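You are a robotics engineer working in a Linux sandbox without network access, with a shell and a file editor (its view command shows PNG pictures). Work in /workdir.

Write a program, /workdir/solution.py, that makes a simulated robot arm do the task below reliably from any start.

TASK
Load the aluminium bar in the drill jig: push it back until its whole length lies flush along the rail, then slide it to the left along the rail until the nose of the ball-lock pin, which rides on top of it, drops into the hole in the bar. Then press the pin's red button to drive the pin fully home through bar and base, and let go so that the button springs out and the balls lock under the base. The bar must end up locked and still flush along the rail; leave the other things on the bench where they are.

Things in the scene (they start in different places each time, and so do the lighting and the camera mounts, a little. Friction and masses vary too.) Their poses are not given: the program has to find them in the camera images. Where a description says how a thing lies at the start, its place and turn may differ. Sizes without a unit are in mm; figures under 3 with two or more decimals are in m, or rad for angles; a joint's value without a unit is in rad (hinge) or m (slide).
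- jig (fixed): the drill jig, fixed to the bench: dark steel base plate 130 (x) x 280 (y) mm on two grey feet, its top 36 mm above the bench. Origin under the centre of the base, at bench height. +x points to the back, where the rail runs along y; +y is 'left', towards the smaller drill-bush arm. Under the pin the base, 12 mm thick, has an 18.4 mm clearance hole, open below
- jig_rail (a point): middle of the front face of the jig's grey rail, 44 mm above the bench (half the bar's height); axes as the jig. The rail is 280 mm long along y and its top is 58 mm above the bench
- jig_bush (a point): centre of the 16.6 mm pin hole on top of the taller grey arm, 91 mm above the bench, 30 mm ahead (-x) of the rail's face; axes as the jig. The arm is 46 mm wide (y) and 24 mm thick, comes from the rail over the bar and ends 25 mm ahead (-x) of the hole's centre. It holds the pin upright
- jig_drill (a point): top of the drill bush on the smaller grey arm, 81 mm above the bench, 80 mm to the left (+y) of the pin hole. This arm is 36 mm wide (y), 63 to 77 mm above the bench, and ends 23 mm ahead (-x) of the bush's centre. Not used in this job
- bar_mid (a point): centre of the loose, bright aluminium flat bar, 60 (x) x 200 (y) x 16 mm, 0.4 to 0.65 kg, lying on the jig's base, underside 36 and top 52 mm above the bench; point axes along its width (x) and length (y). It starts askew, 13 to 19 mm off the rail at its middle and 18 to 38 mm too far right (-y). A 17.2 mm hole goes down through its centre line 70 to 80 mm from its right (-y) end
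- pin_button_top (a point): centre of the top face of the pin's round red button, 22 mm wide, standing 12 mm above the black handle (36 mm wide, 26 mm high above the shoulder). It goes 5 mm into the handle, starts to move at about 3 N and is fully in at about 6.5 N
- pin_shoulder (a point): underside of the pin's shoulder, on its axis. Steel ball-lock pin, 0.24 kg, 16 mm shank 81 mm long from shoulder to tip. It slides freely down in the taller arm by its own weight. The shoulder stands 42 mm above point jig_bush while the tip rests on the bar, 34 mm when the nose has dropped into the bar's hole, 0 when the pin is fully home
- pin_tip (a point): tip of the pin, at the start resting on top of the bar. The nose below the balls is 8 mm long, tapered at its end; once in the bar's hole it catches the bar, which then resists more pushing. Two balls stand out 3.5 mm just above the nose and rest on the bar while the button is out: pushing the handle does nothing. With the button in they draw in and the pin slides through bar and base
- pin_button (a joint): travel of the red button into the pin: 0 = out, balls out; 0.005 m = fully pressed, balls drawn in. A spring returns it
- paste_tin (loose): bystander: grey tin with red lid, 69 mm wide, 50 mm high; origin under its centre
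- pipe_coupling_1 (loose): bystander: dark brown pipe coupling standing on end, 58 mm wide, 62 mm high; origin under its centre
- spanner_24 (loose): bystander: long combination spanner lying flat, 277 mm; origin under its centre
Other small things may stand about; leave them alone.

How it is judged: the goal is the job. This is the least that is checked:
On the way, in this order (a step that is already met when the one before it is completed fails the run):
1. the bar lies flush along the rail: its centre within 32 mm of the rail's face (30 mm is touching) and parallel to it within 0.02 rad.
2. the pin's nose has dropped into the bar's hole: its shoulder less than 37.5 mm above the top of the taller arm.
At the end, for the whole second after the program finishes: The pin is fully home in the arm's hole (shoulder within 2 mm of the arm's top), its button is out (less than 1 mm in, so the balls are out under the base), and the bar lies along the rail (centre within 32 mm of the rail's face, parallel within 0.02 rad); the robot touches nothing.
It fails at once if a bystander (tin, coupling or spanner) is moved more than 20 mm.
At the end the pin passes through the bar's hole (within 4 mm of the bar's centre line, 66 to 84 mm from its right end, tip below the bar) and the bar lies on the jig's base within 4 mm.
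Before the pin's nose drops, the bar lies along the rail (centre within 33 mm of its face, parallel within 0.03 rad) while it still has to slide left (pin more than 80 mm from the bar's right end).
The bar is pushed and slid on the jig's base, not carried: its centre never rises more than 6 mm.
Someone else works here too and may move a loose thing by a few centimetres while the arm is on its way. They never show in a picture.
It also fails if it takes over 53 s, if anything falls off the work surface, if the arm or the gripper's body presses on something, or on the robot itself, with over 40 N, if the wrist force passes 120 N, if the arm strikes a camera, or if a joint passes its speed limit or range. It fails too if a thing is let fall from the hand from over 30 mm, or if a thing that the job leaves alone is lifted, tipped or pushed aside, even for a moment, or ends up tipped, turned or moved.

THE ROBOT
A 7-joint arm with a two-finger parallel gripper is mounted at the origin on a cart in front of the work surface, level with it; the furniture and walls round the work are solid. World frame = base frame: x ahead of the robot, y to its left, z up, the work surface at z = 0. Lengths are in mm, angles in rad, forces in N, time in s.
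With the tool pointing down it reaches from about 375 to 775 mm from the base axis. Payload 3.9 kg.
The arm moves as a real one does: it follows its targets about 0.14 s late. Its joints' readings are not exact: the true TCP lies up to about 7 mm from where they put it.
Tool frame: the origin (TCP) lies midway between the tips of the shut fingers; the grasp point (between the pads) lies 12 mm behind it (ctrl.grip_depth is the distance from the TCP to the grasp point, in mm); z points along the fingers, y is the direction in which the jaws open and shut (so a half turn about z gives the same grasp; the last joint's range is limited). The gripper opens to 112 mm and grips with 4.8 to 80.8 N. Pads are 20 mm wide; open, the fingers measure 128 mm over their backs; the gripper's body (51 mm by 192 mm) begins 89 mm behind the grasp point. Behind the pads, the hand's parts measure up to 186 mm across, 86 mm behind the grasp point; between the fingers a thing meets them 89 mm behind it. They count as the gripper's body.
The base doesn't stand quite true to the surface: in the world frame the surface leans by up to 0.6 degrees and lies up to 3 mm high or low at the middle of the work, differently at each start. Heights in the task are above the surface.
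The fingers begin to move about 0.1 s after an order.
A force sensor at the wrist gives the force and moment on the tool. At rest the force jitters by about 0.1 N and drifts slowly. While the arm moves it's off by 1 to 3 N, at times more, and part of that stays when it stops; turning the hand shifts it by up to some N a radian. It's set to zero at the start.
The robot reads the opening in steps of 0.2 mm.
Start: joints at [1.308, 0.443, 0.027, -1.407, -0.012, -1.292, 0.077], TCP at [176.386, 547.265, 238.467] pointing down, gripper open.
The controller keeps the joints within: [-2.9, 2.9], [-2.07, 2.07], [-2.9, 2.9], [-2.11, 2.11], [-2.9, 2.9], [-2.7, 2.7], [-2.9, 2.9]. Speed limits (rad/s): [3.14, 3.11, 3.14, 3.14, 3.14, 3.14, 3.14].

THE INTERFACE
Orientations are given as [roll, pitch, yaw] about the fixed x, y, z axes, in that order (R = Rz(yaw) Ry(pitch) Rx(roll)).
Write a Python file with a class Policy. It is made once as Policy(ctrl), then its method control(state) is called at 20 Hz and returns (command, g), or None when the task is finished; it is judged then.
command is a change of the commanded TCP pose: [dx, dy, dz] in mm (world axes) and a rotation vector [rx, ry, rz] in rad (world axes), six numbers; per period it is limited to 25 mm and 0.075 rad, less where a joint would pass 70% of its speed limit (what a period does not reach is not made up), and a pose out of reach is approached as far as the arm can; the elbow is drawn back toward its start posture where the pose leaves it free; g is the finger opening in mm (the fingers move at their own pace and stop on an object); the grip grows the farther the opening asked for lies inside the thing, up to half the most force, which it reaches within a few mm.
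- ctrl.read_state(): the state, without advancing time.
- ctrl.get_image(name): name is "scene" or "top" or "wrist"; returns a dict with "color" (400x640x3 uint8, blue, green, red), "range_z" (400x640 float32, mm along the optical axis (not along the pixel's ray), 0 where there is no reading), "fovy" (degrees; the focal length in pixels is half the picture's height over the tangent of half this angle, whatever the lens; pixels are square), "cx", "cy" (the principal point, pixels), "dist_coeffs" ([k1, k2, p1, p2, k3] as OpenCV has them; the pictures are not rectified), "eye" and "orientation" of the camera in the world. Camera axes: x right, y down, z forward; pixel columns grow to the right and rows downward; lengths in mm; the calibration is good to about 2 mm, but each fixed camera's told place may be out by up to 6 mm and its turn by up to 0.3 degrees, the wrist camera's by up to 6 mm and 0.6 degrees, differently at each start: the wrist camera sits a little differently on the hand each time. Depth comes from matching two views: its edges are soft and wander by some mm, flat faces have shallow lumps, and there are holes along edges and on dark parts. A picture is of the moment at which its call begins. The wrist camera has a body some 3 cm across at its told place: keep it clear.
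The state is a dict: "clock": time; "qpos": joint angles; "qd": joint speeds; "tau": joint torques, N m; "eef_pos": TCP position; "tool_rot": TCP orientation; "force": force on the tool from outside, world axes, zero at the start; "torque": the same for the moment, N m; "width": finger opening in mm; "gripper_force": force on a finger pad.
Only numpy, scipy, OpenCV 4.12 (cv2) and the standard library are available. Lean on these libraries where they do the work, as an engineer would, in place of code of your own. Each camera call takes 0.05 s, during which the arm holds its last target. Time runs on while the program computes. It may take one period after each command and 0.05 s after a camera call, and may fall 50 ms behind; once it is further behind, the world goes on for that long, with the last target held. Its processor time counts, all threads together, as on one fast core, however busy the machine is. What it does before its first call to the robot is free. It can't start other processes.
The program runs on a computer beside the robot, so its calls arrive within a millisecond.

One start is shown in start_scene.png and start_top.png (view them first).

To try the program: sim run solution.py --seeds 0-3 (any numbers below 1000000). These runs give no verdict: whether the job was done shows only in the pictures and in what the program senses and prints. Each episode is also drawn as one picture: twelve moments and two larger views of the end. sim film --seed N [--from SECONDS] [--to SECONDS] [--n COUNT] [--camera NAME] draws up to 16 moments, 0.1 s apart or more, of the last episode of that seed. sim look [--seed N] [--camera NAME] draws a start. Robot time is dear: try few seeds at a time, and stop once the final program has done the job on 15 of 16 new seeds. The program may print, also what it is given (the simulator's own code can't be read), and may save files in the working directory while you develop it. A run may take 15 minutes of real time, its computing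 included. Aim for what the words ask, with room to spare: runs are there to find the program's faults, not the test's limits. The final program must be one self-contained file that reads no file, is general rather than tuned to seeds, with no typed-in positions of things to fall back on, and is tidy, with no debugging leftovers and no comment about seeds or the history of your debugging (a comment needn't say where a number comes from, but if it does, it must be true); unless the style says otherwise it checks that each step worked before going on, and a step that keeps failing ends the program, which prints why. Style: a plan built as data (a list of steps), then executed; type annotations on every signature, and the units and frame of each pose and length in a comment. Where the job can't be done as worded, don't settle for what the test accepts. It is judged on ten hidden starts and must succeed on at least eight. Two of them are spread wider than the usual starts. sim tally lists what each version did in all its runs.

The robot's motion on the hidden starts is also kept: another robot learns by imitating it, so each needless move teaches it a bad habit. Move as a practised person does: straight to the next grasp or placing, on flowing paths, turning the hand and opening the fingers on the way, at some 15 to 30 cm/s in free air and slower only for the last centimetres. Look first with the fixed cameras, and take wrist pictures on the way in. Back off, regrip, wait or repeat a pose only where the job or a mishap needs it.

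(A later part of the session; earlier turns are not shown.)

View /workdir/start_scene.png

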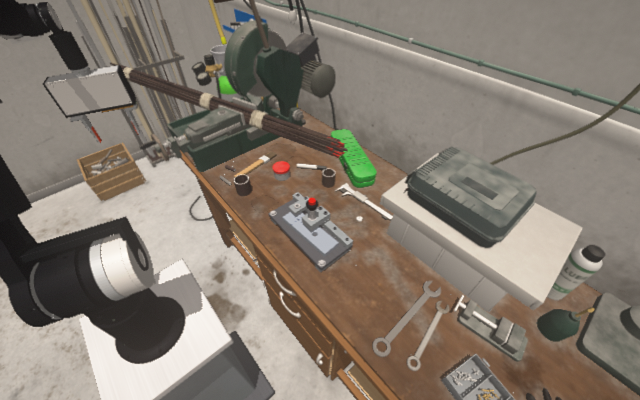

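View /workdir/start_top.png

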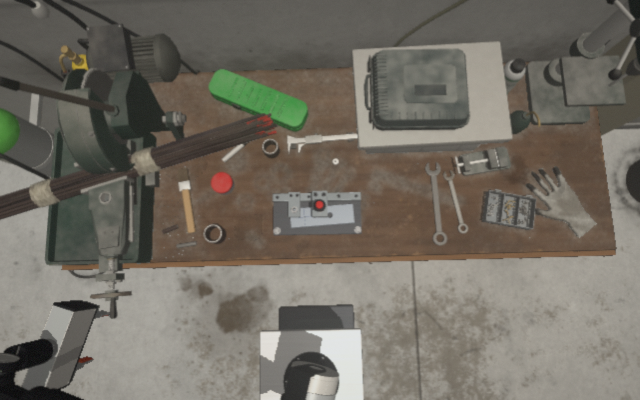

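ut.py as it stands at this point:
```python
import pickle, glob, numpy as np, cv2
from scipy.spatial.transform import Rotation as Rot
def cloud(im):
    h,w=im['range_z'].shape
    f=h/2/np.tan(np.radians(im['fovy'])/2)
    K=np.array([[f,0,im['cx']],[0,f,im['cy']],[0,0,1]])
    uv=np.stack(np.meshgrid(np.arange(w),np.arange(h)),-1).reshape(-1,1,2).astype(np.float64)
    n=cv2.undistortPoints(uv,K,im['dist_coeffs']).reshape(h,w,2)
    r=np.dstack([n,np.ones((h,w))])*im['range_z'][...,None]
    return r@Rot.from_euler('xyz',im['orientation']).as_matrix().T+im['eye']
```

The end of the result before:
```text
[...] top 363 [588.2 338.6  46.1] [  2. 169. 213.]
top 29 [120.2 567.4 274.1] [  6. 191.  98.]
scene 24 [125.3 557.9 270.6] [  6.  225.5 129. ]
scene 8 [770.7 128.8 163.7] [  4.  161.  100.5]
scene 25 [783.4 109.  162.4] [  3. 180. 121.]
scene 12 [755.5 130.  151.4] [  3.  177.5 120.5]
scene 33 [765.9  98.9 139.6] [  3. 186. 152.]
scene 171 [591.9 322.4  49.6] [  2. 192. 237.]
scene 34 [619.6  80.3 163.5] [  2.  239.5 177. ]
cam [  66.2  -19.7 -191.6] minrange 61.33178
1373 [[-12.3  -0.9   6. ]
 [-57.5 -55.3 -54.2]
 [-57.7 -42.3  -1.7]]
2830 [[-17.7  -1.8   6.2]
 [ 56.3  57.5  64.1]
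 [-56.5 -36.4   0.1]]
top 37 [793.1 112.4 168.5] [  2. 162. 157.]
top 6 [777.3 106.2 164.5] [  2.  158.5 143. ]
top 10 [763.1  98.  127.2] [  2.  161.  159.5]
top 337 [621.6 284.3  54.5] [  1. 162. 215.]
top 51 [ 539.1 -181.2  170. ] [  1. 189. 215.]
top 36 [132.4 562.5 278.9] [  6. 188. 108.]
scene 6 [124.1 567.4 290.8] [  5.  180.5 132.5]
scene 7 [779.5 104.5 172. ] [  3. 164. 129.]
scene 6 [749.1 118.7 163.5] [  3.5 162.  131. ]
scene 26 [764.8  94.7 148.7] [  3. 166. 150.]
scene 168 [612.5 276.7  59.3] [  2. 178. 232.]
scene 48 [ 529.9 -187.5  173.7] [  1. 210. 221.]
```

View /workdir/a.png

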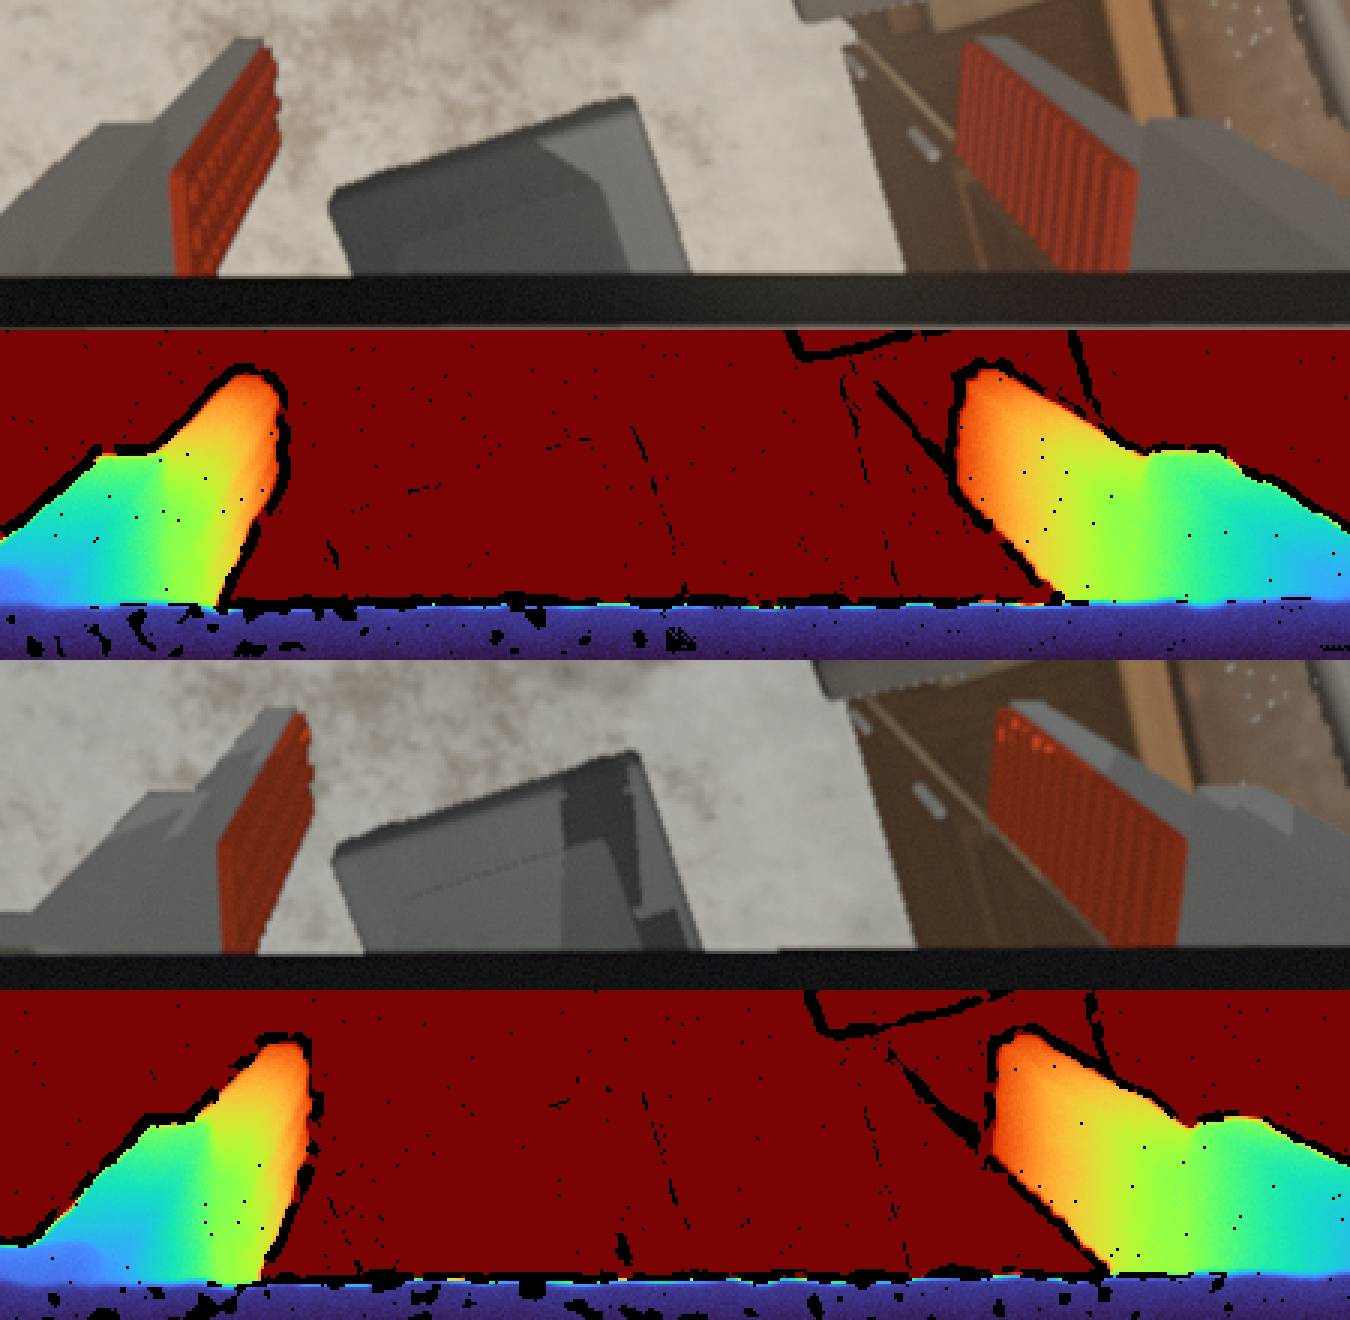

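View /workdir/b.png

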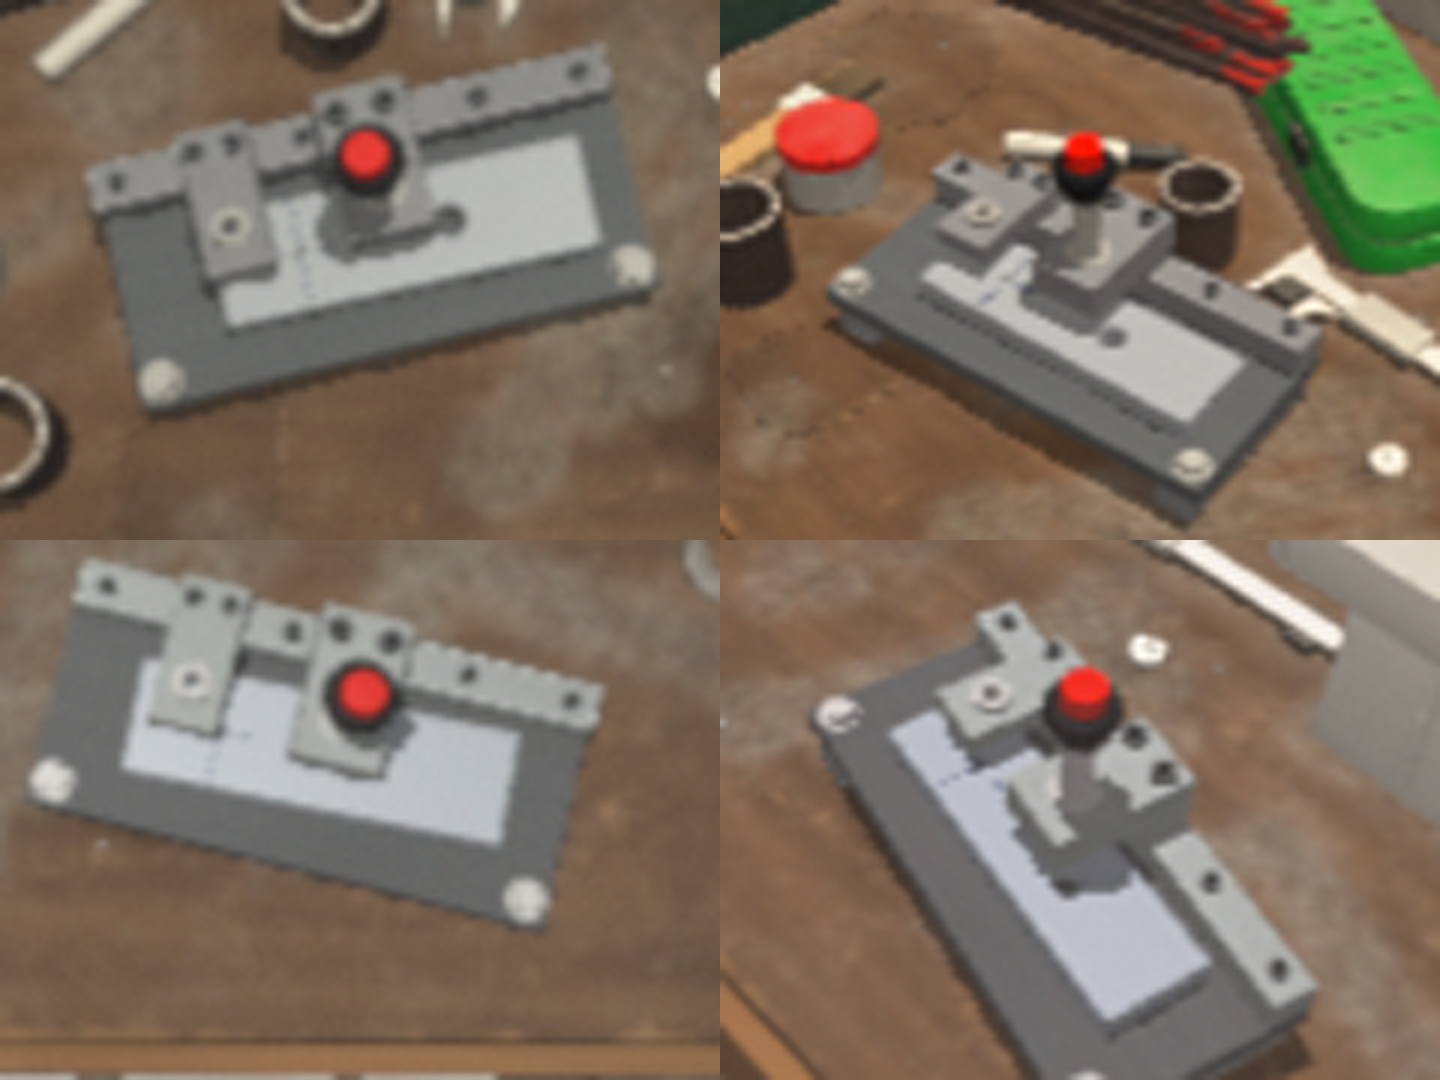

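```bash
cd /workdir; cat > probe2.py <<'E'
import pickle, time, numpy as np, cv2
from scipy.spatial.transform import Rotation as Rot
def cloud(im):
    h,w=im['range_z'].shape
    f=h/2/np.tan(np.radians(im['fovy'])/2)
    K=np.array([[f,0,im['cx']],[0,f,im['cy']],[0,0,1]])
    uv=np.stack(np.meshgrid(np.arange(w),np.arange(h)),-1).reshape(-1,1,2).astype(np.float64)
    n=cv2.undistortPoints(uv,K,im['dist_coeffs']).reshape(h,w,2)
    r=np.dstack([n,np.ones((h,w))])*im['range_z'][...,None]
    return r@Rot.from_euler('xyz',im['orientation']).as_matrix().T+im['eye']
def model(x,y):
    h=np.zeros_like(x)
    for x0,x1,y0,y1,z in((-78,52,-140,140,36),(-46,14,-103,97,52),(30,52,-140,140,58),(-23,52,62,98,77),(-25,52,-23,23,91)):
        h[(x>x0)&(x<x1)&(y>y0)&(y<y1)]=z
    return h
class Policy:
    def __init__(s, ctrl):
        s.c=ctrl; s.g=s.run()
    def control(s, st):
        s.st=st
        return next(s.g,None)
    def go(s,p,R,T,g=112):
        n=int(T*20);p0=s.p.copy();rv=(R*s.R.inv()).as_rotvec();a=0
        for i in range(1,n+1):
            t=i/n;b=t*t*(3-2*t)
            yield np.r_[(p-p0)*(b-a),rv*(b-a)],g
            a=b
        s.p=p;s.R=R
        for i in range(10): yield np.zeros(6),g
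        print('err',s.st['eef_pos']-p,s.st['force'],s.st['qpos'])
    def run(s):
        np.set_printoptions(precision=2,suppress=True)
        d={n:s.c.get_image(n) for n in ('scene','top','wrist')};d['st']=s.st
        im=d['top'];P=cloud(im);hsv=cv2.cvtColor(im['color'],cv2.COLOR_BGR2HSV)
        m=(hsv[...,1]>150)&((hsv[...,0]<8)|(hsv[...,0]>172))&(hsv[...,2]>70)&(im['range_z']>0)
        k,lab=cv2.connectedComponents(m.astype(np.uint8));best=[]
        for i in range(1,k):
            c=np.median(P[lab==i],0)
            if (lab==i).sum()>15 and 145<c[2]<195:
                Q=P[np.hypot(P[...,0]-c[0],P[...,1]-c[1])<170]-[c[0],c[1],0]
                for a in np.arange(-1,1,.02):
                    q=Q@Rot.from_euler('z',a).as_matrix()
                    best.append((np.minimum(abs(model(q[:,0],q[:,1])-q[:,2]),25).mean(),a,c))
        e,a,c=min(best,key=lambda b:b[0]);print(e,a,c);d['jig']=(a,c)
        s.p=s.st['eef_pos'].copy();s.R=Rot.from_euler('xyz',s.st['tool_rot'])
        J=Rot.from_euler('z',a);o=np.array([c[0],c[1],0])
        R=Rot.from_euler('xyz',[np.pi,-.26,a+.18])
        d['w']=[]
        for q,T in(((-80,-20,180),3),((-75,-60,120),1),((-72,-62,75),1)):
            yield from s.go(o+J.apply(q),R,T)
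            d['w'].append((s.c.read_state(),s.c.get_image('wrist')))
        yield from s.go(o+J.apply((-70,-30,200)),R,1,0)
        yield from s.go(o+J.apply((0,0,200)),Rot.from_euler('xyz',[np.pi,0,a]),1,0)
        d['w'].append((s.c.read_state(),s.c.get_image('wrist')))
        pickle.dump(d,open('d/q%d.pkl'%(time.time()*1000),'wb'))
E
time sim run probe2.py --seeds 2-4
cat > v.py <<'E'
from ut import *
rows=[]
for fn in sorted(glob.glob('d/q*')):
    d=pickle.load(open(fn,'rb'))
    rows.append(np.vstack([im['color'] for st,im in d['w']]))
cv2.imwrite('a.png',np.hstack(rows))
I=np.zeros((1200,1600,3),np.uint8)
for k,(st,im) in enumerate([(d['st'],d['wrist']),d['w'][-1]]):
    R=Rot.from_euler('xyz',st['tool_rot']).as_matrix()
    P=(cloud(im)-st['eef_pos'])@R;m=(im['range_z']>0)&(P[...,2]<8)&(P[...,2]>-88)&(abs(P[...,1])<85)&(abs(P[...,0])<35)
    Q=P[m];C=im['color'][m]
    v=(k*600+540+Q[:,2]*6).astype(int)
    I[v,(540+Q[:,1]*6).astype(int)]=C;I[v,(1320+Q[:,0]*6).astype(int)]=C
I=cv2.dilate(I,np.ones((2,2)));I[::60]=80;I[:,::60]=80;I[540]=I[1140]=255;I[:,540]=I[:,1320]=255
cv2.imwrite('b.png',I)
E
python3 v.py
```

View /workdir/a.png

View /workdir/b.png

```text
seed 2: ran (11.15 s)
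  peaks (forces smoothed over 0.04 s; joint_speed as a share of its limit): {'wrist_N': 1.38, 'joint_speed': 0.24}
  printed:
    8.907345470626428 -0.1999999999999993 [ 586.33 -109.53  172.72]
    err [ 1.53  0.34 -0.69] [-1.98 -1.19 -0.3 ] [ 0.19  0.34 -0.45 -1.82  0.28 -0.77 -0.38]
    err [-0.06  0.98 -1.05] [-1.95 -0.77 -0.29] [-0.03  0.4  -0.3  -1.89  0.32 -0.64 -0.51]
    err [0.22 0.7  0.32] [-1.88 -0.97 -0.04] [-0.09  0.46 -0.23 -1.94  0.35 -0.53 -0.55]
    err [1.43 1.16 1.27] [-2.08 -0.8   0.07] [ 0.02  0.27 -0.26 -1.81  0.17 -0.82 -0.3 ]
    err [0.72 0.23 1.02] [-2.04 -1.01  0.11] [-0.05  0.54 -0.12 -1.37  0.06 -1.23  0.03]
seed 3: ran (11.15 s)
  peaks (forces smoothed over 0.04 s; joint_speed as a share of its limit): {'wrist_N': 1.22, 'joint_speed': 0.27}
  printed:
    16.393022817169804 0.9800000000000018 [789.46 108.54 161.87]
    err [0.58 0.51 1.56] [-0.03 -0.38  0.17] [-0.07  0.81  0.12 -0.91  0.16 -1.31 -1.19]
    err [0.87 0.27 0.44] [-0.02 -0.22 -0.03] [-0.12  0.94  0.2  -0.82  0.08 -1.28 -1.19]
    err [0.08 0.33 0.13] [0.12 0.09 0.28] [-0.13  0.98  0.23 -0.87  0.06 -1.2  -1.19]
    err [0.   2.37 0.3 ] [-0.12 -0.23  0.23] [-0.11  0.83  0.25 -0.84  0.06 -1.38 -1.12]
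    err [0.27 0.95 2.25] [ 0.12 -0.44 -0.14] [ 0.14  1.05  0.24 -0.39 -0.21 -1.72 -0.75]
seed 4: ran (11.15 s)
  peaks (forces smoothed over 0.04 s; joint_speed as a share of its limit): {'wrist_N': 1.42, 'joint_speed': 0.24}
  printed:
    5.9350698773479795 -0.2199999999999993 [ 534.55 -102.65  163.91]
    err [0.33 1.45 0.5 ] [-0.09  4.36 -1.08] [ 0.37  0.28 -0.63 -1.93  0.31 -0.75 -0.38]
    err [0.28 0.3  0.75] [-0.1   4.25 -0.69] [ 0.14  0.37 -0.52 -1.99  0.44 -0.62 -0.61]
    err [0.28 0.27 0.74] [-0.16  4.07 -0.8 ] [ 0.06  0.44 -0.44 -2.03  0.53 -0.52 -0.71]
    err [1.08 1.06 1.07] [-0.11  4.43 -0.72] [ 0.3   0.25 -0.58 -1.88  0.26 -0.8  -0.36]
    err [ 1.52  0.28 -0.39] [0.8  4.39 0.21] [ 0.11  0.5  -0.34 -1.48  0.17 -1.19 -0.03]
seed 2 drawn, picture: /workdir/pics/film_5_2.png
seed 3 drawn, picture: /workdir/pics/film_5_3.png
seed 4 drawn, picture: /workdir/pics/film_5_4.png
3 run

real	1m27.513s
user	0m0.112s
sys	0m0.024s
```

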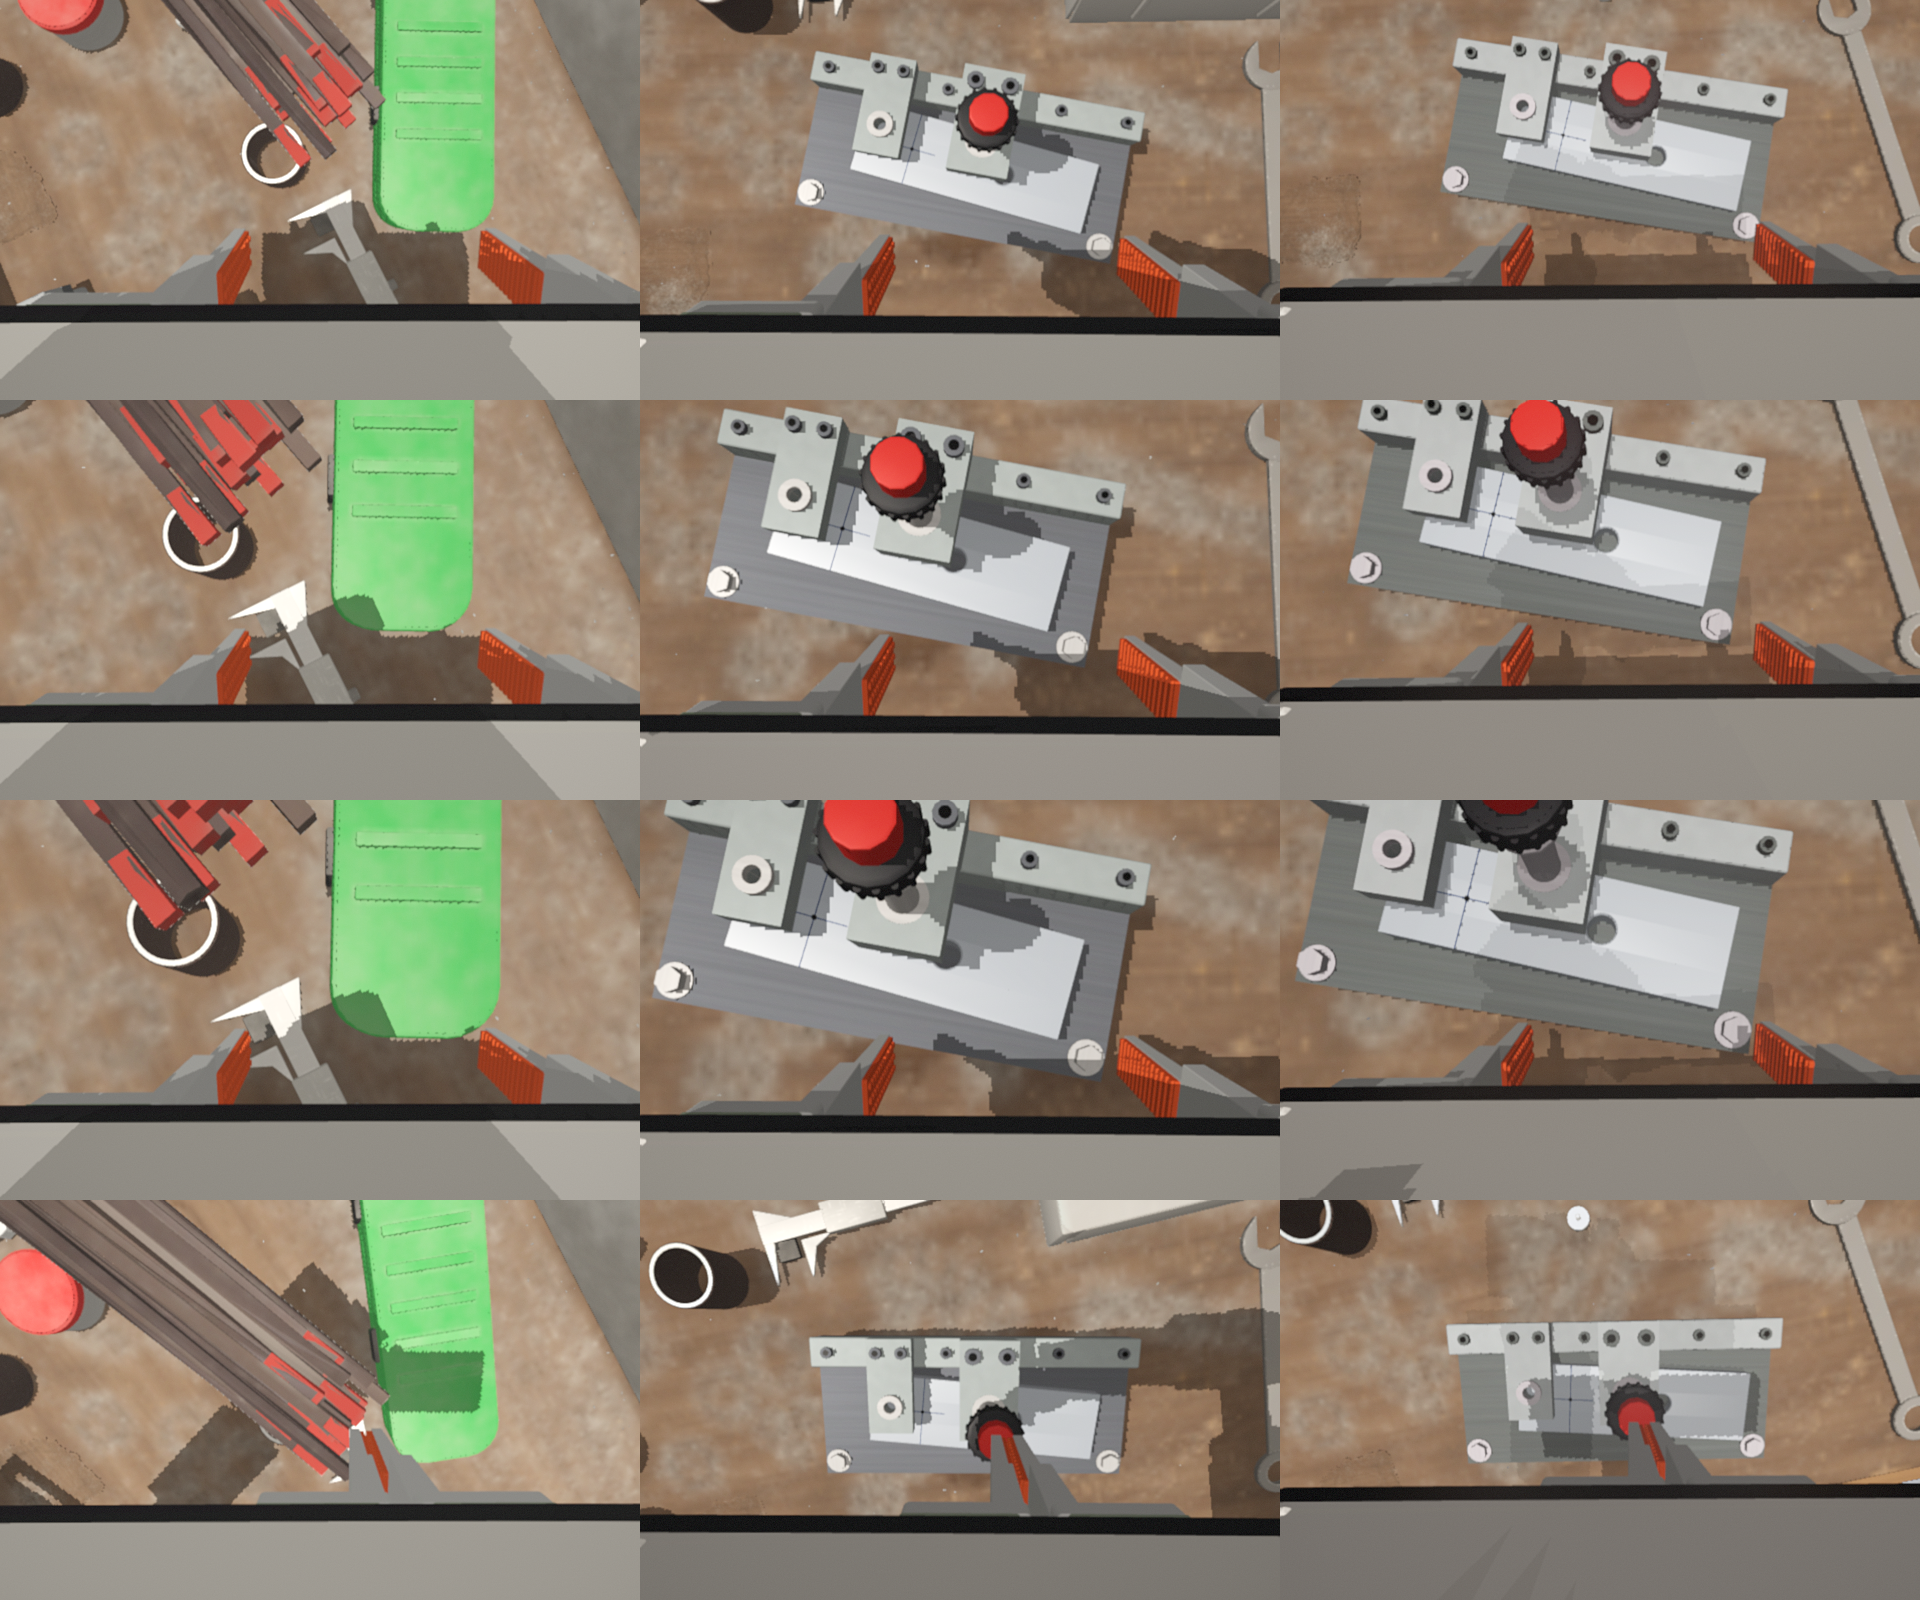

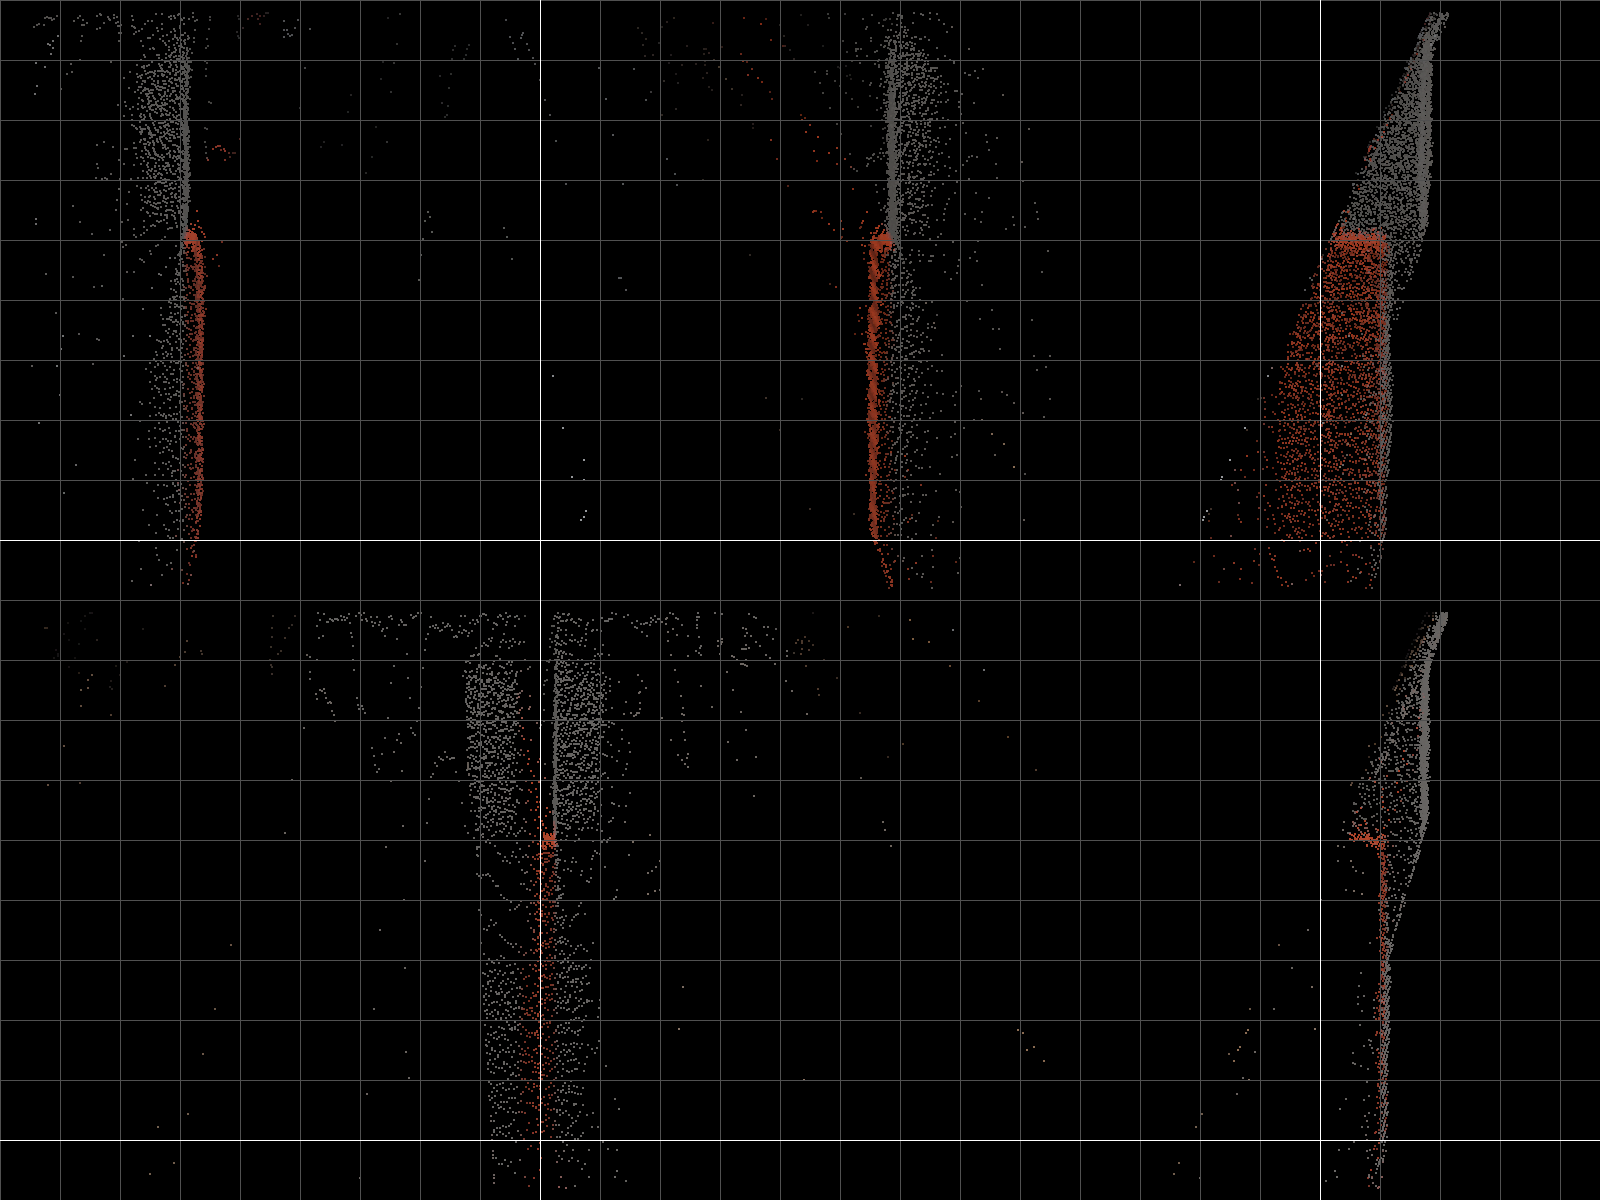

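```bash
cd /workdir; cat > v.py <<'E'
from ut import *
np.set_printoptions(precision=1,suppress=True,linewidth=200)
fs=sorted(glob.glob('d/q*'))
d=pickle.load(open(fs[0],'rb'));rows=[]
for n in('top','scene'):
    im=d[n];P=cloud(im);hsv=cv2.cvtColor(im['color'],cv2.COLOR_BGR2HSV)
    m=(hsv[...,1]>150)&((hsv[...,0]<8)|(hsv[...,0]>172))&(hsv[...,2]>70)
    k,lab=cv2.connectedComponents(m.astype(np.uint8))
    for i in range(1,k):
        if (lab==i).sum()>15: print(n,(lab==i).sum(),(im['range_z'][lab==i]>0).sum(),np.median(P[lab==i],0),np.median(hsv[lab==i],0))
    z=cv2.applyColorMap(np.clip((P[...,2]+10)/190*255,0,255).astype(np.uint8),cv2.COLORMAP_TURBO); z[im['range_z']==0]=0
    rows.append(np.hstack([cv2.resize(a[100:300,180:480],None,fx=3,fy=3,interpolation=0) for a in(im['color'],z)]))
cv2.imwrite('a.png',np.vstack(rows))
rows=[]
for fn in fs[1:]:
    d=pickle.load(open(fn,'rb'));a,c=d['jig']
    st,im=d['w'][1]
    P=(cloud(im)-[c[0],c[1],0])@Rot.from_euler('z',a).as_matrix()
    m=(abs(P[...,0])<99)&(abs(P[...,1])<159)&(im['range_z']>0);Q=P[m]
    o=np.argsort(Q[:,2]);Q=Q[o];r=[]
    for C in(im['color'][m][o],cv2.applyColorMap(np.clip((Q[:,2]-25)/70*255,0,255).astype(np.uint8),cv2.COLORMAP_TURBO)[:,0]):
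        I=np.zeros((600,960,3),np.uint8)
        for di in(0,1):
          for dj in(0,1): I[((100-Q[:,0])*3).astype(int)+di,((160-Q[:,1])*3).astype(int)+dj]=C
        I[::60]=130;I[:,::60]=130;I[300]=I[:,480]=255;r.append(I)
    rows.append(np.hstack(r))
cv2.imwrite('b.png',np.vstack(rows))
E
python3 v.py
```

View /workdir/a.png

View /workdir/b.png

```text
top 38 38 [789.5 108.5 161.9] [  2.  161.5 153. ]
top 344 342 [622.2 312.4  44. ] [  1. 161. 214.]
top 43 43 [472.8 -71.4 162.8] [  1. 174. 222.]
top 35 31 [123.1 557.3 270.2] [  6. 186.  95.]
scene 162 162 [-326.3 2018.5  -13.8] [  2. 206.  90.]
scene 34 20 [124.4 553.4 272. ] [  6.  207.5 111.5]
scene 21 21 [780.5 106.8 165.4] [  3. 172. 107.]
scene 33 32 [763.5  99.  142. ] [  2. 177. 134.]
scene 163 159 [617.8 309.6  46.9] [  1. 184. 231.]
scene 58 54 [469.3 -70.1 159.9] [  1. 230. 200.]
```

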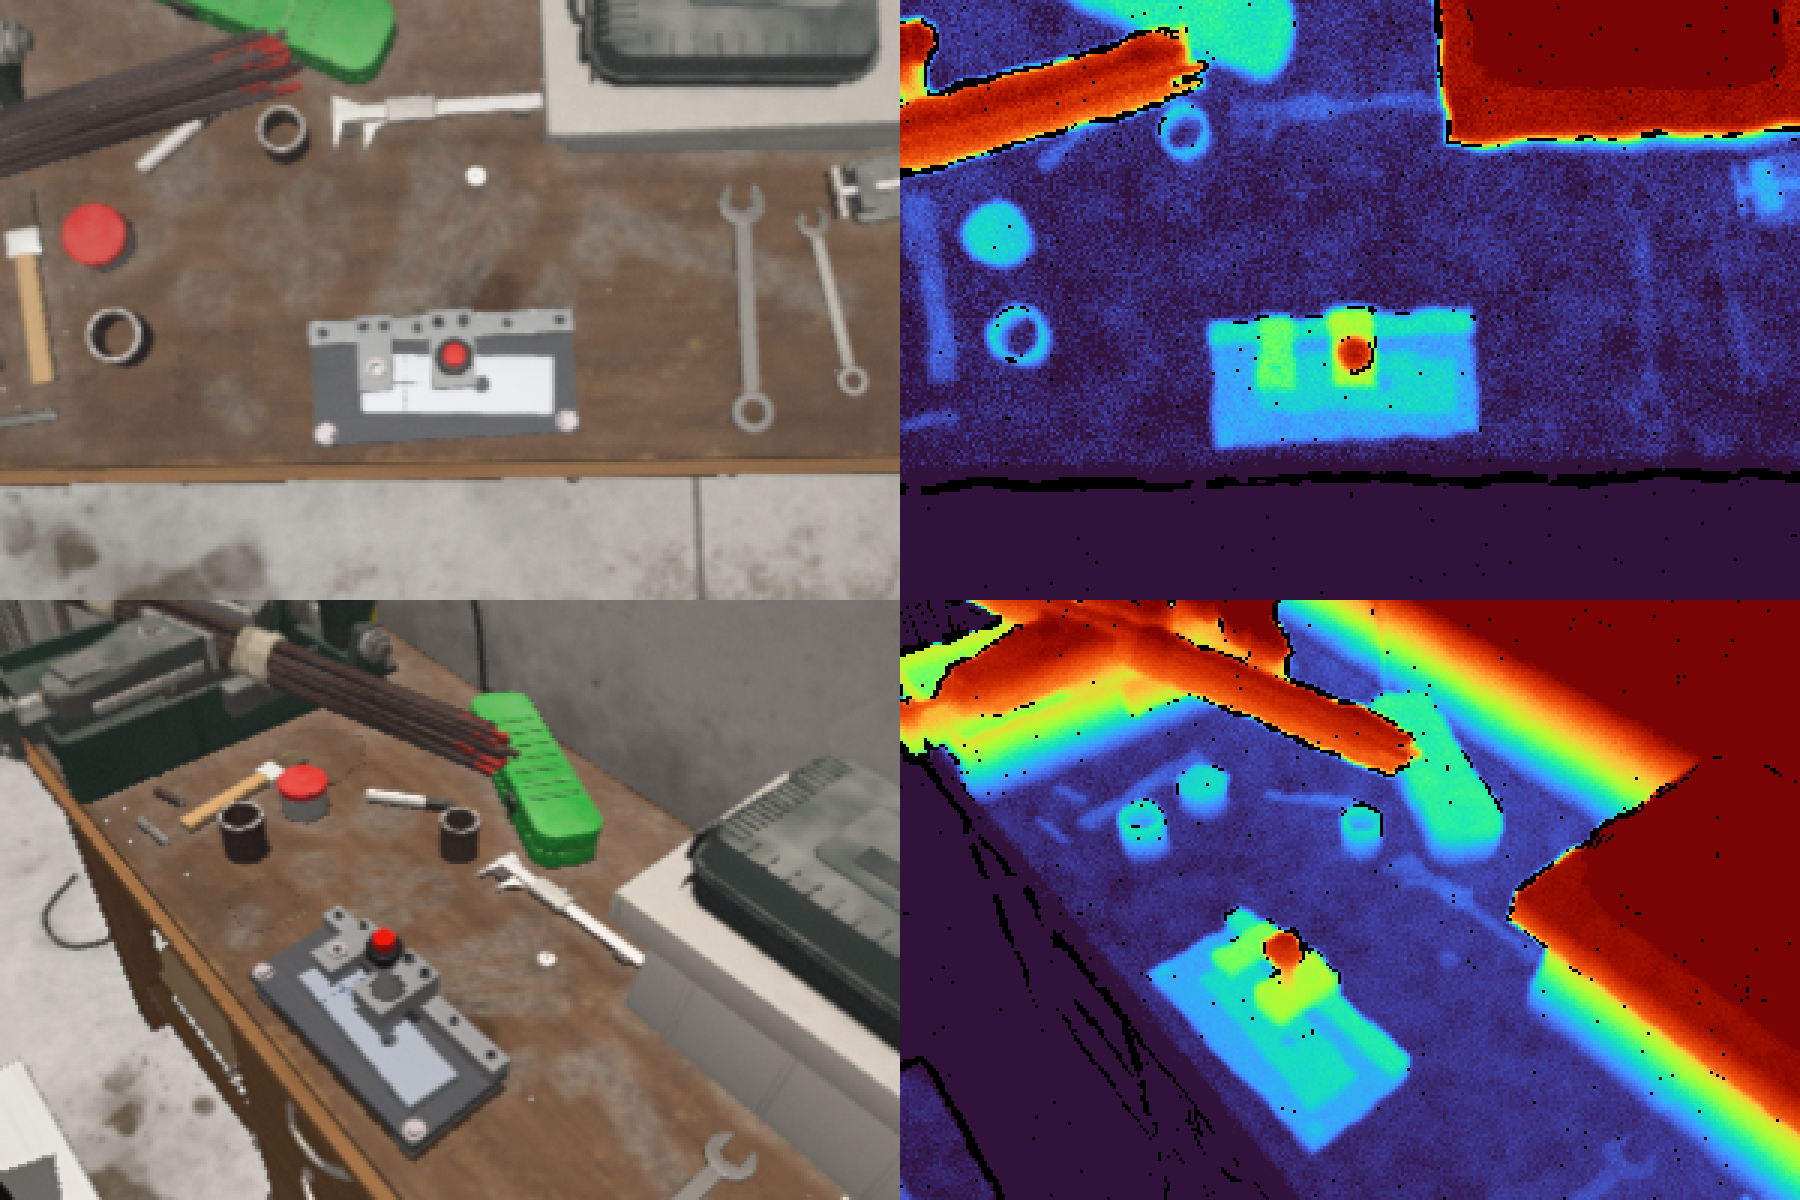

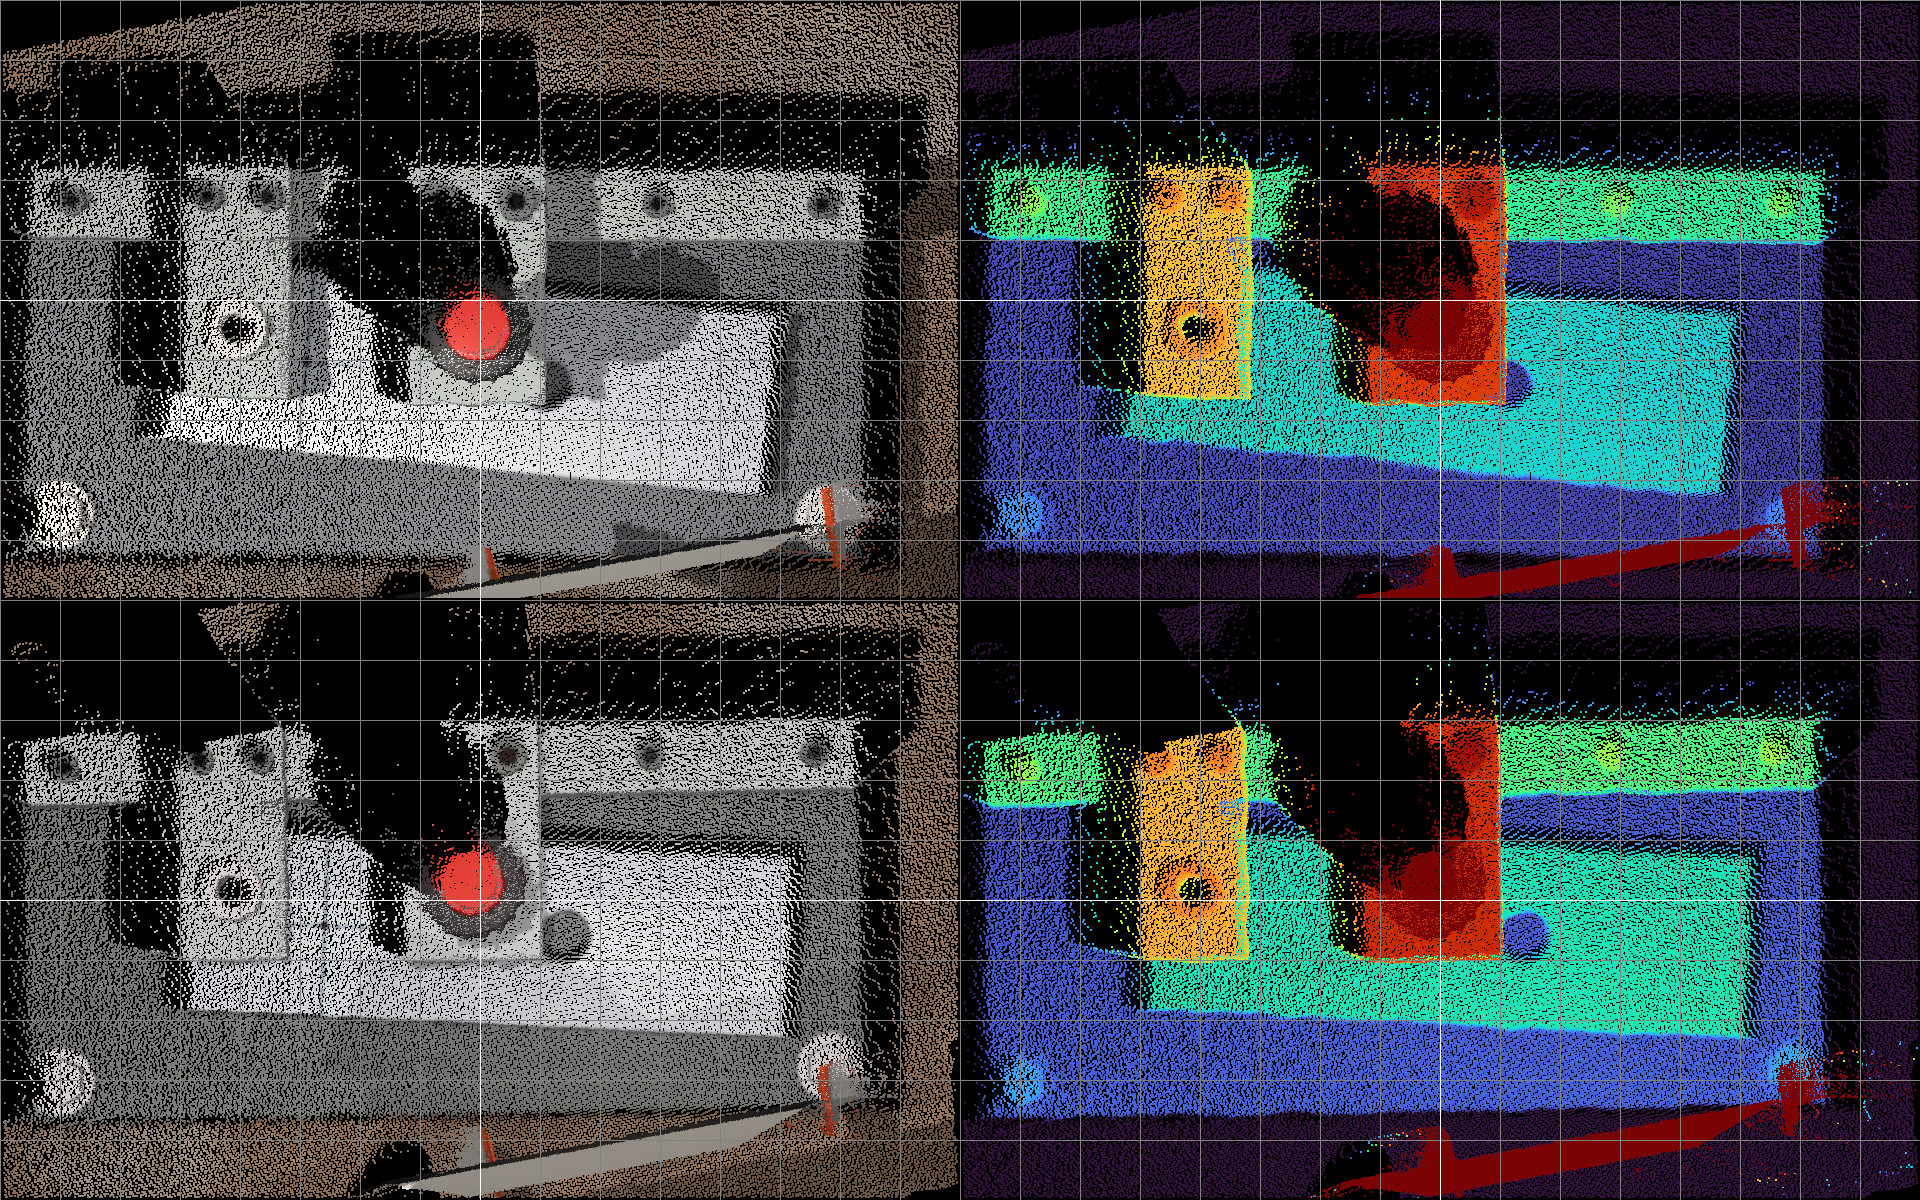

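```bash
cd /workdir; cat > kin.py <<'E'
from ut import *
from scipy.optimize import least_squares
np.set_printoptions(precision=2,suppress=True,linewidth=200)
S=[]
for fn in sorted(glob.glob('d/q*')):
    d=pickle.load(open(fn,'rb'));S+=[d['st']]+[s for s,_ in d['w']]
def fk(q,p,sg):
    R=np.eye(3);t=np.zeros(3)
    offs=[(0,0,0),(p[4],0,p[0]),(0,0,0),(p[5],0,p[1]),(p[6],0,0),(0,0,p[2]),(p[7],0,0)]
    for i in range(7):
        t=t+R@offs[i];R=R@Rot.from_euler('zy'[i%2],q[i]*sg[i]).as_matrix()
    return t+R@[0,0,p[3]]
for sg in([1,1,1,-1,1,-1,1],[1,1,1,-1,-1,-1,1]):
    r=least_squares(lambda p:np.r_[np.concatenate([fk(s['qpos'],p,sg)-s['eef_pos'] for s in S]),p[4:]*.001],[360,420,400,390,0,0,0,0])
    print(r.x,r.cost)
    if r.cost<10:
        for q2 in np.arange(0.1,.7,.1): print(q2,fk([0,q2,0,-2.11,0,-(np.pi-q2-2.11),0],r.x,sg))
E
python3 kin.py; time (for s in $(seq 10 29); do sim look --seed $s --camera top; done)
```

```text
[ 49.04 539.71 390.7  209.65 -85.71 -10.71 -18.69 -45.7 ] 5025.580763784
[-120.17  530.45  375.93   57.61 -103.39    0.92  -47.77  -78.17] 10096.584101305205
picture: /workdir/pics/look_2.png
picture: /workdir/pics/look_3.png
picture: /workdir/pics/look_4.png
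picture: /workdir/pics/look_5.png
picture: /workdir/pics/look_6.png
picture: /workdir/pics/look_7.png
picture: /workdir/pics/look_8.png
picture: /workdir/pics/look_9.png
picture: /workdir/pics/look_10.png
picture: /workdir/pics/look_11.png
picture: /workdir/pics/look_12.png
picture: /workdir/pics/look_13.png
picture: /workdir/pics/look_14.png
picture: /workdir/pics/look_15.png
picture: /workdir/pics/look_16.png
picture: /workdir/pics/look_17.png
picture: /workdir/pics/look_18.png
picture: /workdir/pics/look_19.png
picture: /workdir/pics/look_20.png
picture: /workdir/pics/look_21.png

real	3m10.729s
user	0m1.546s
sys	0m0.583s
```

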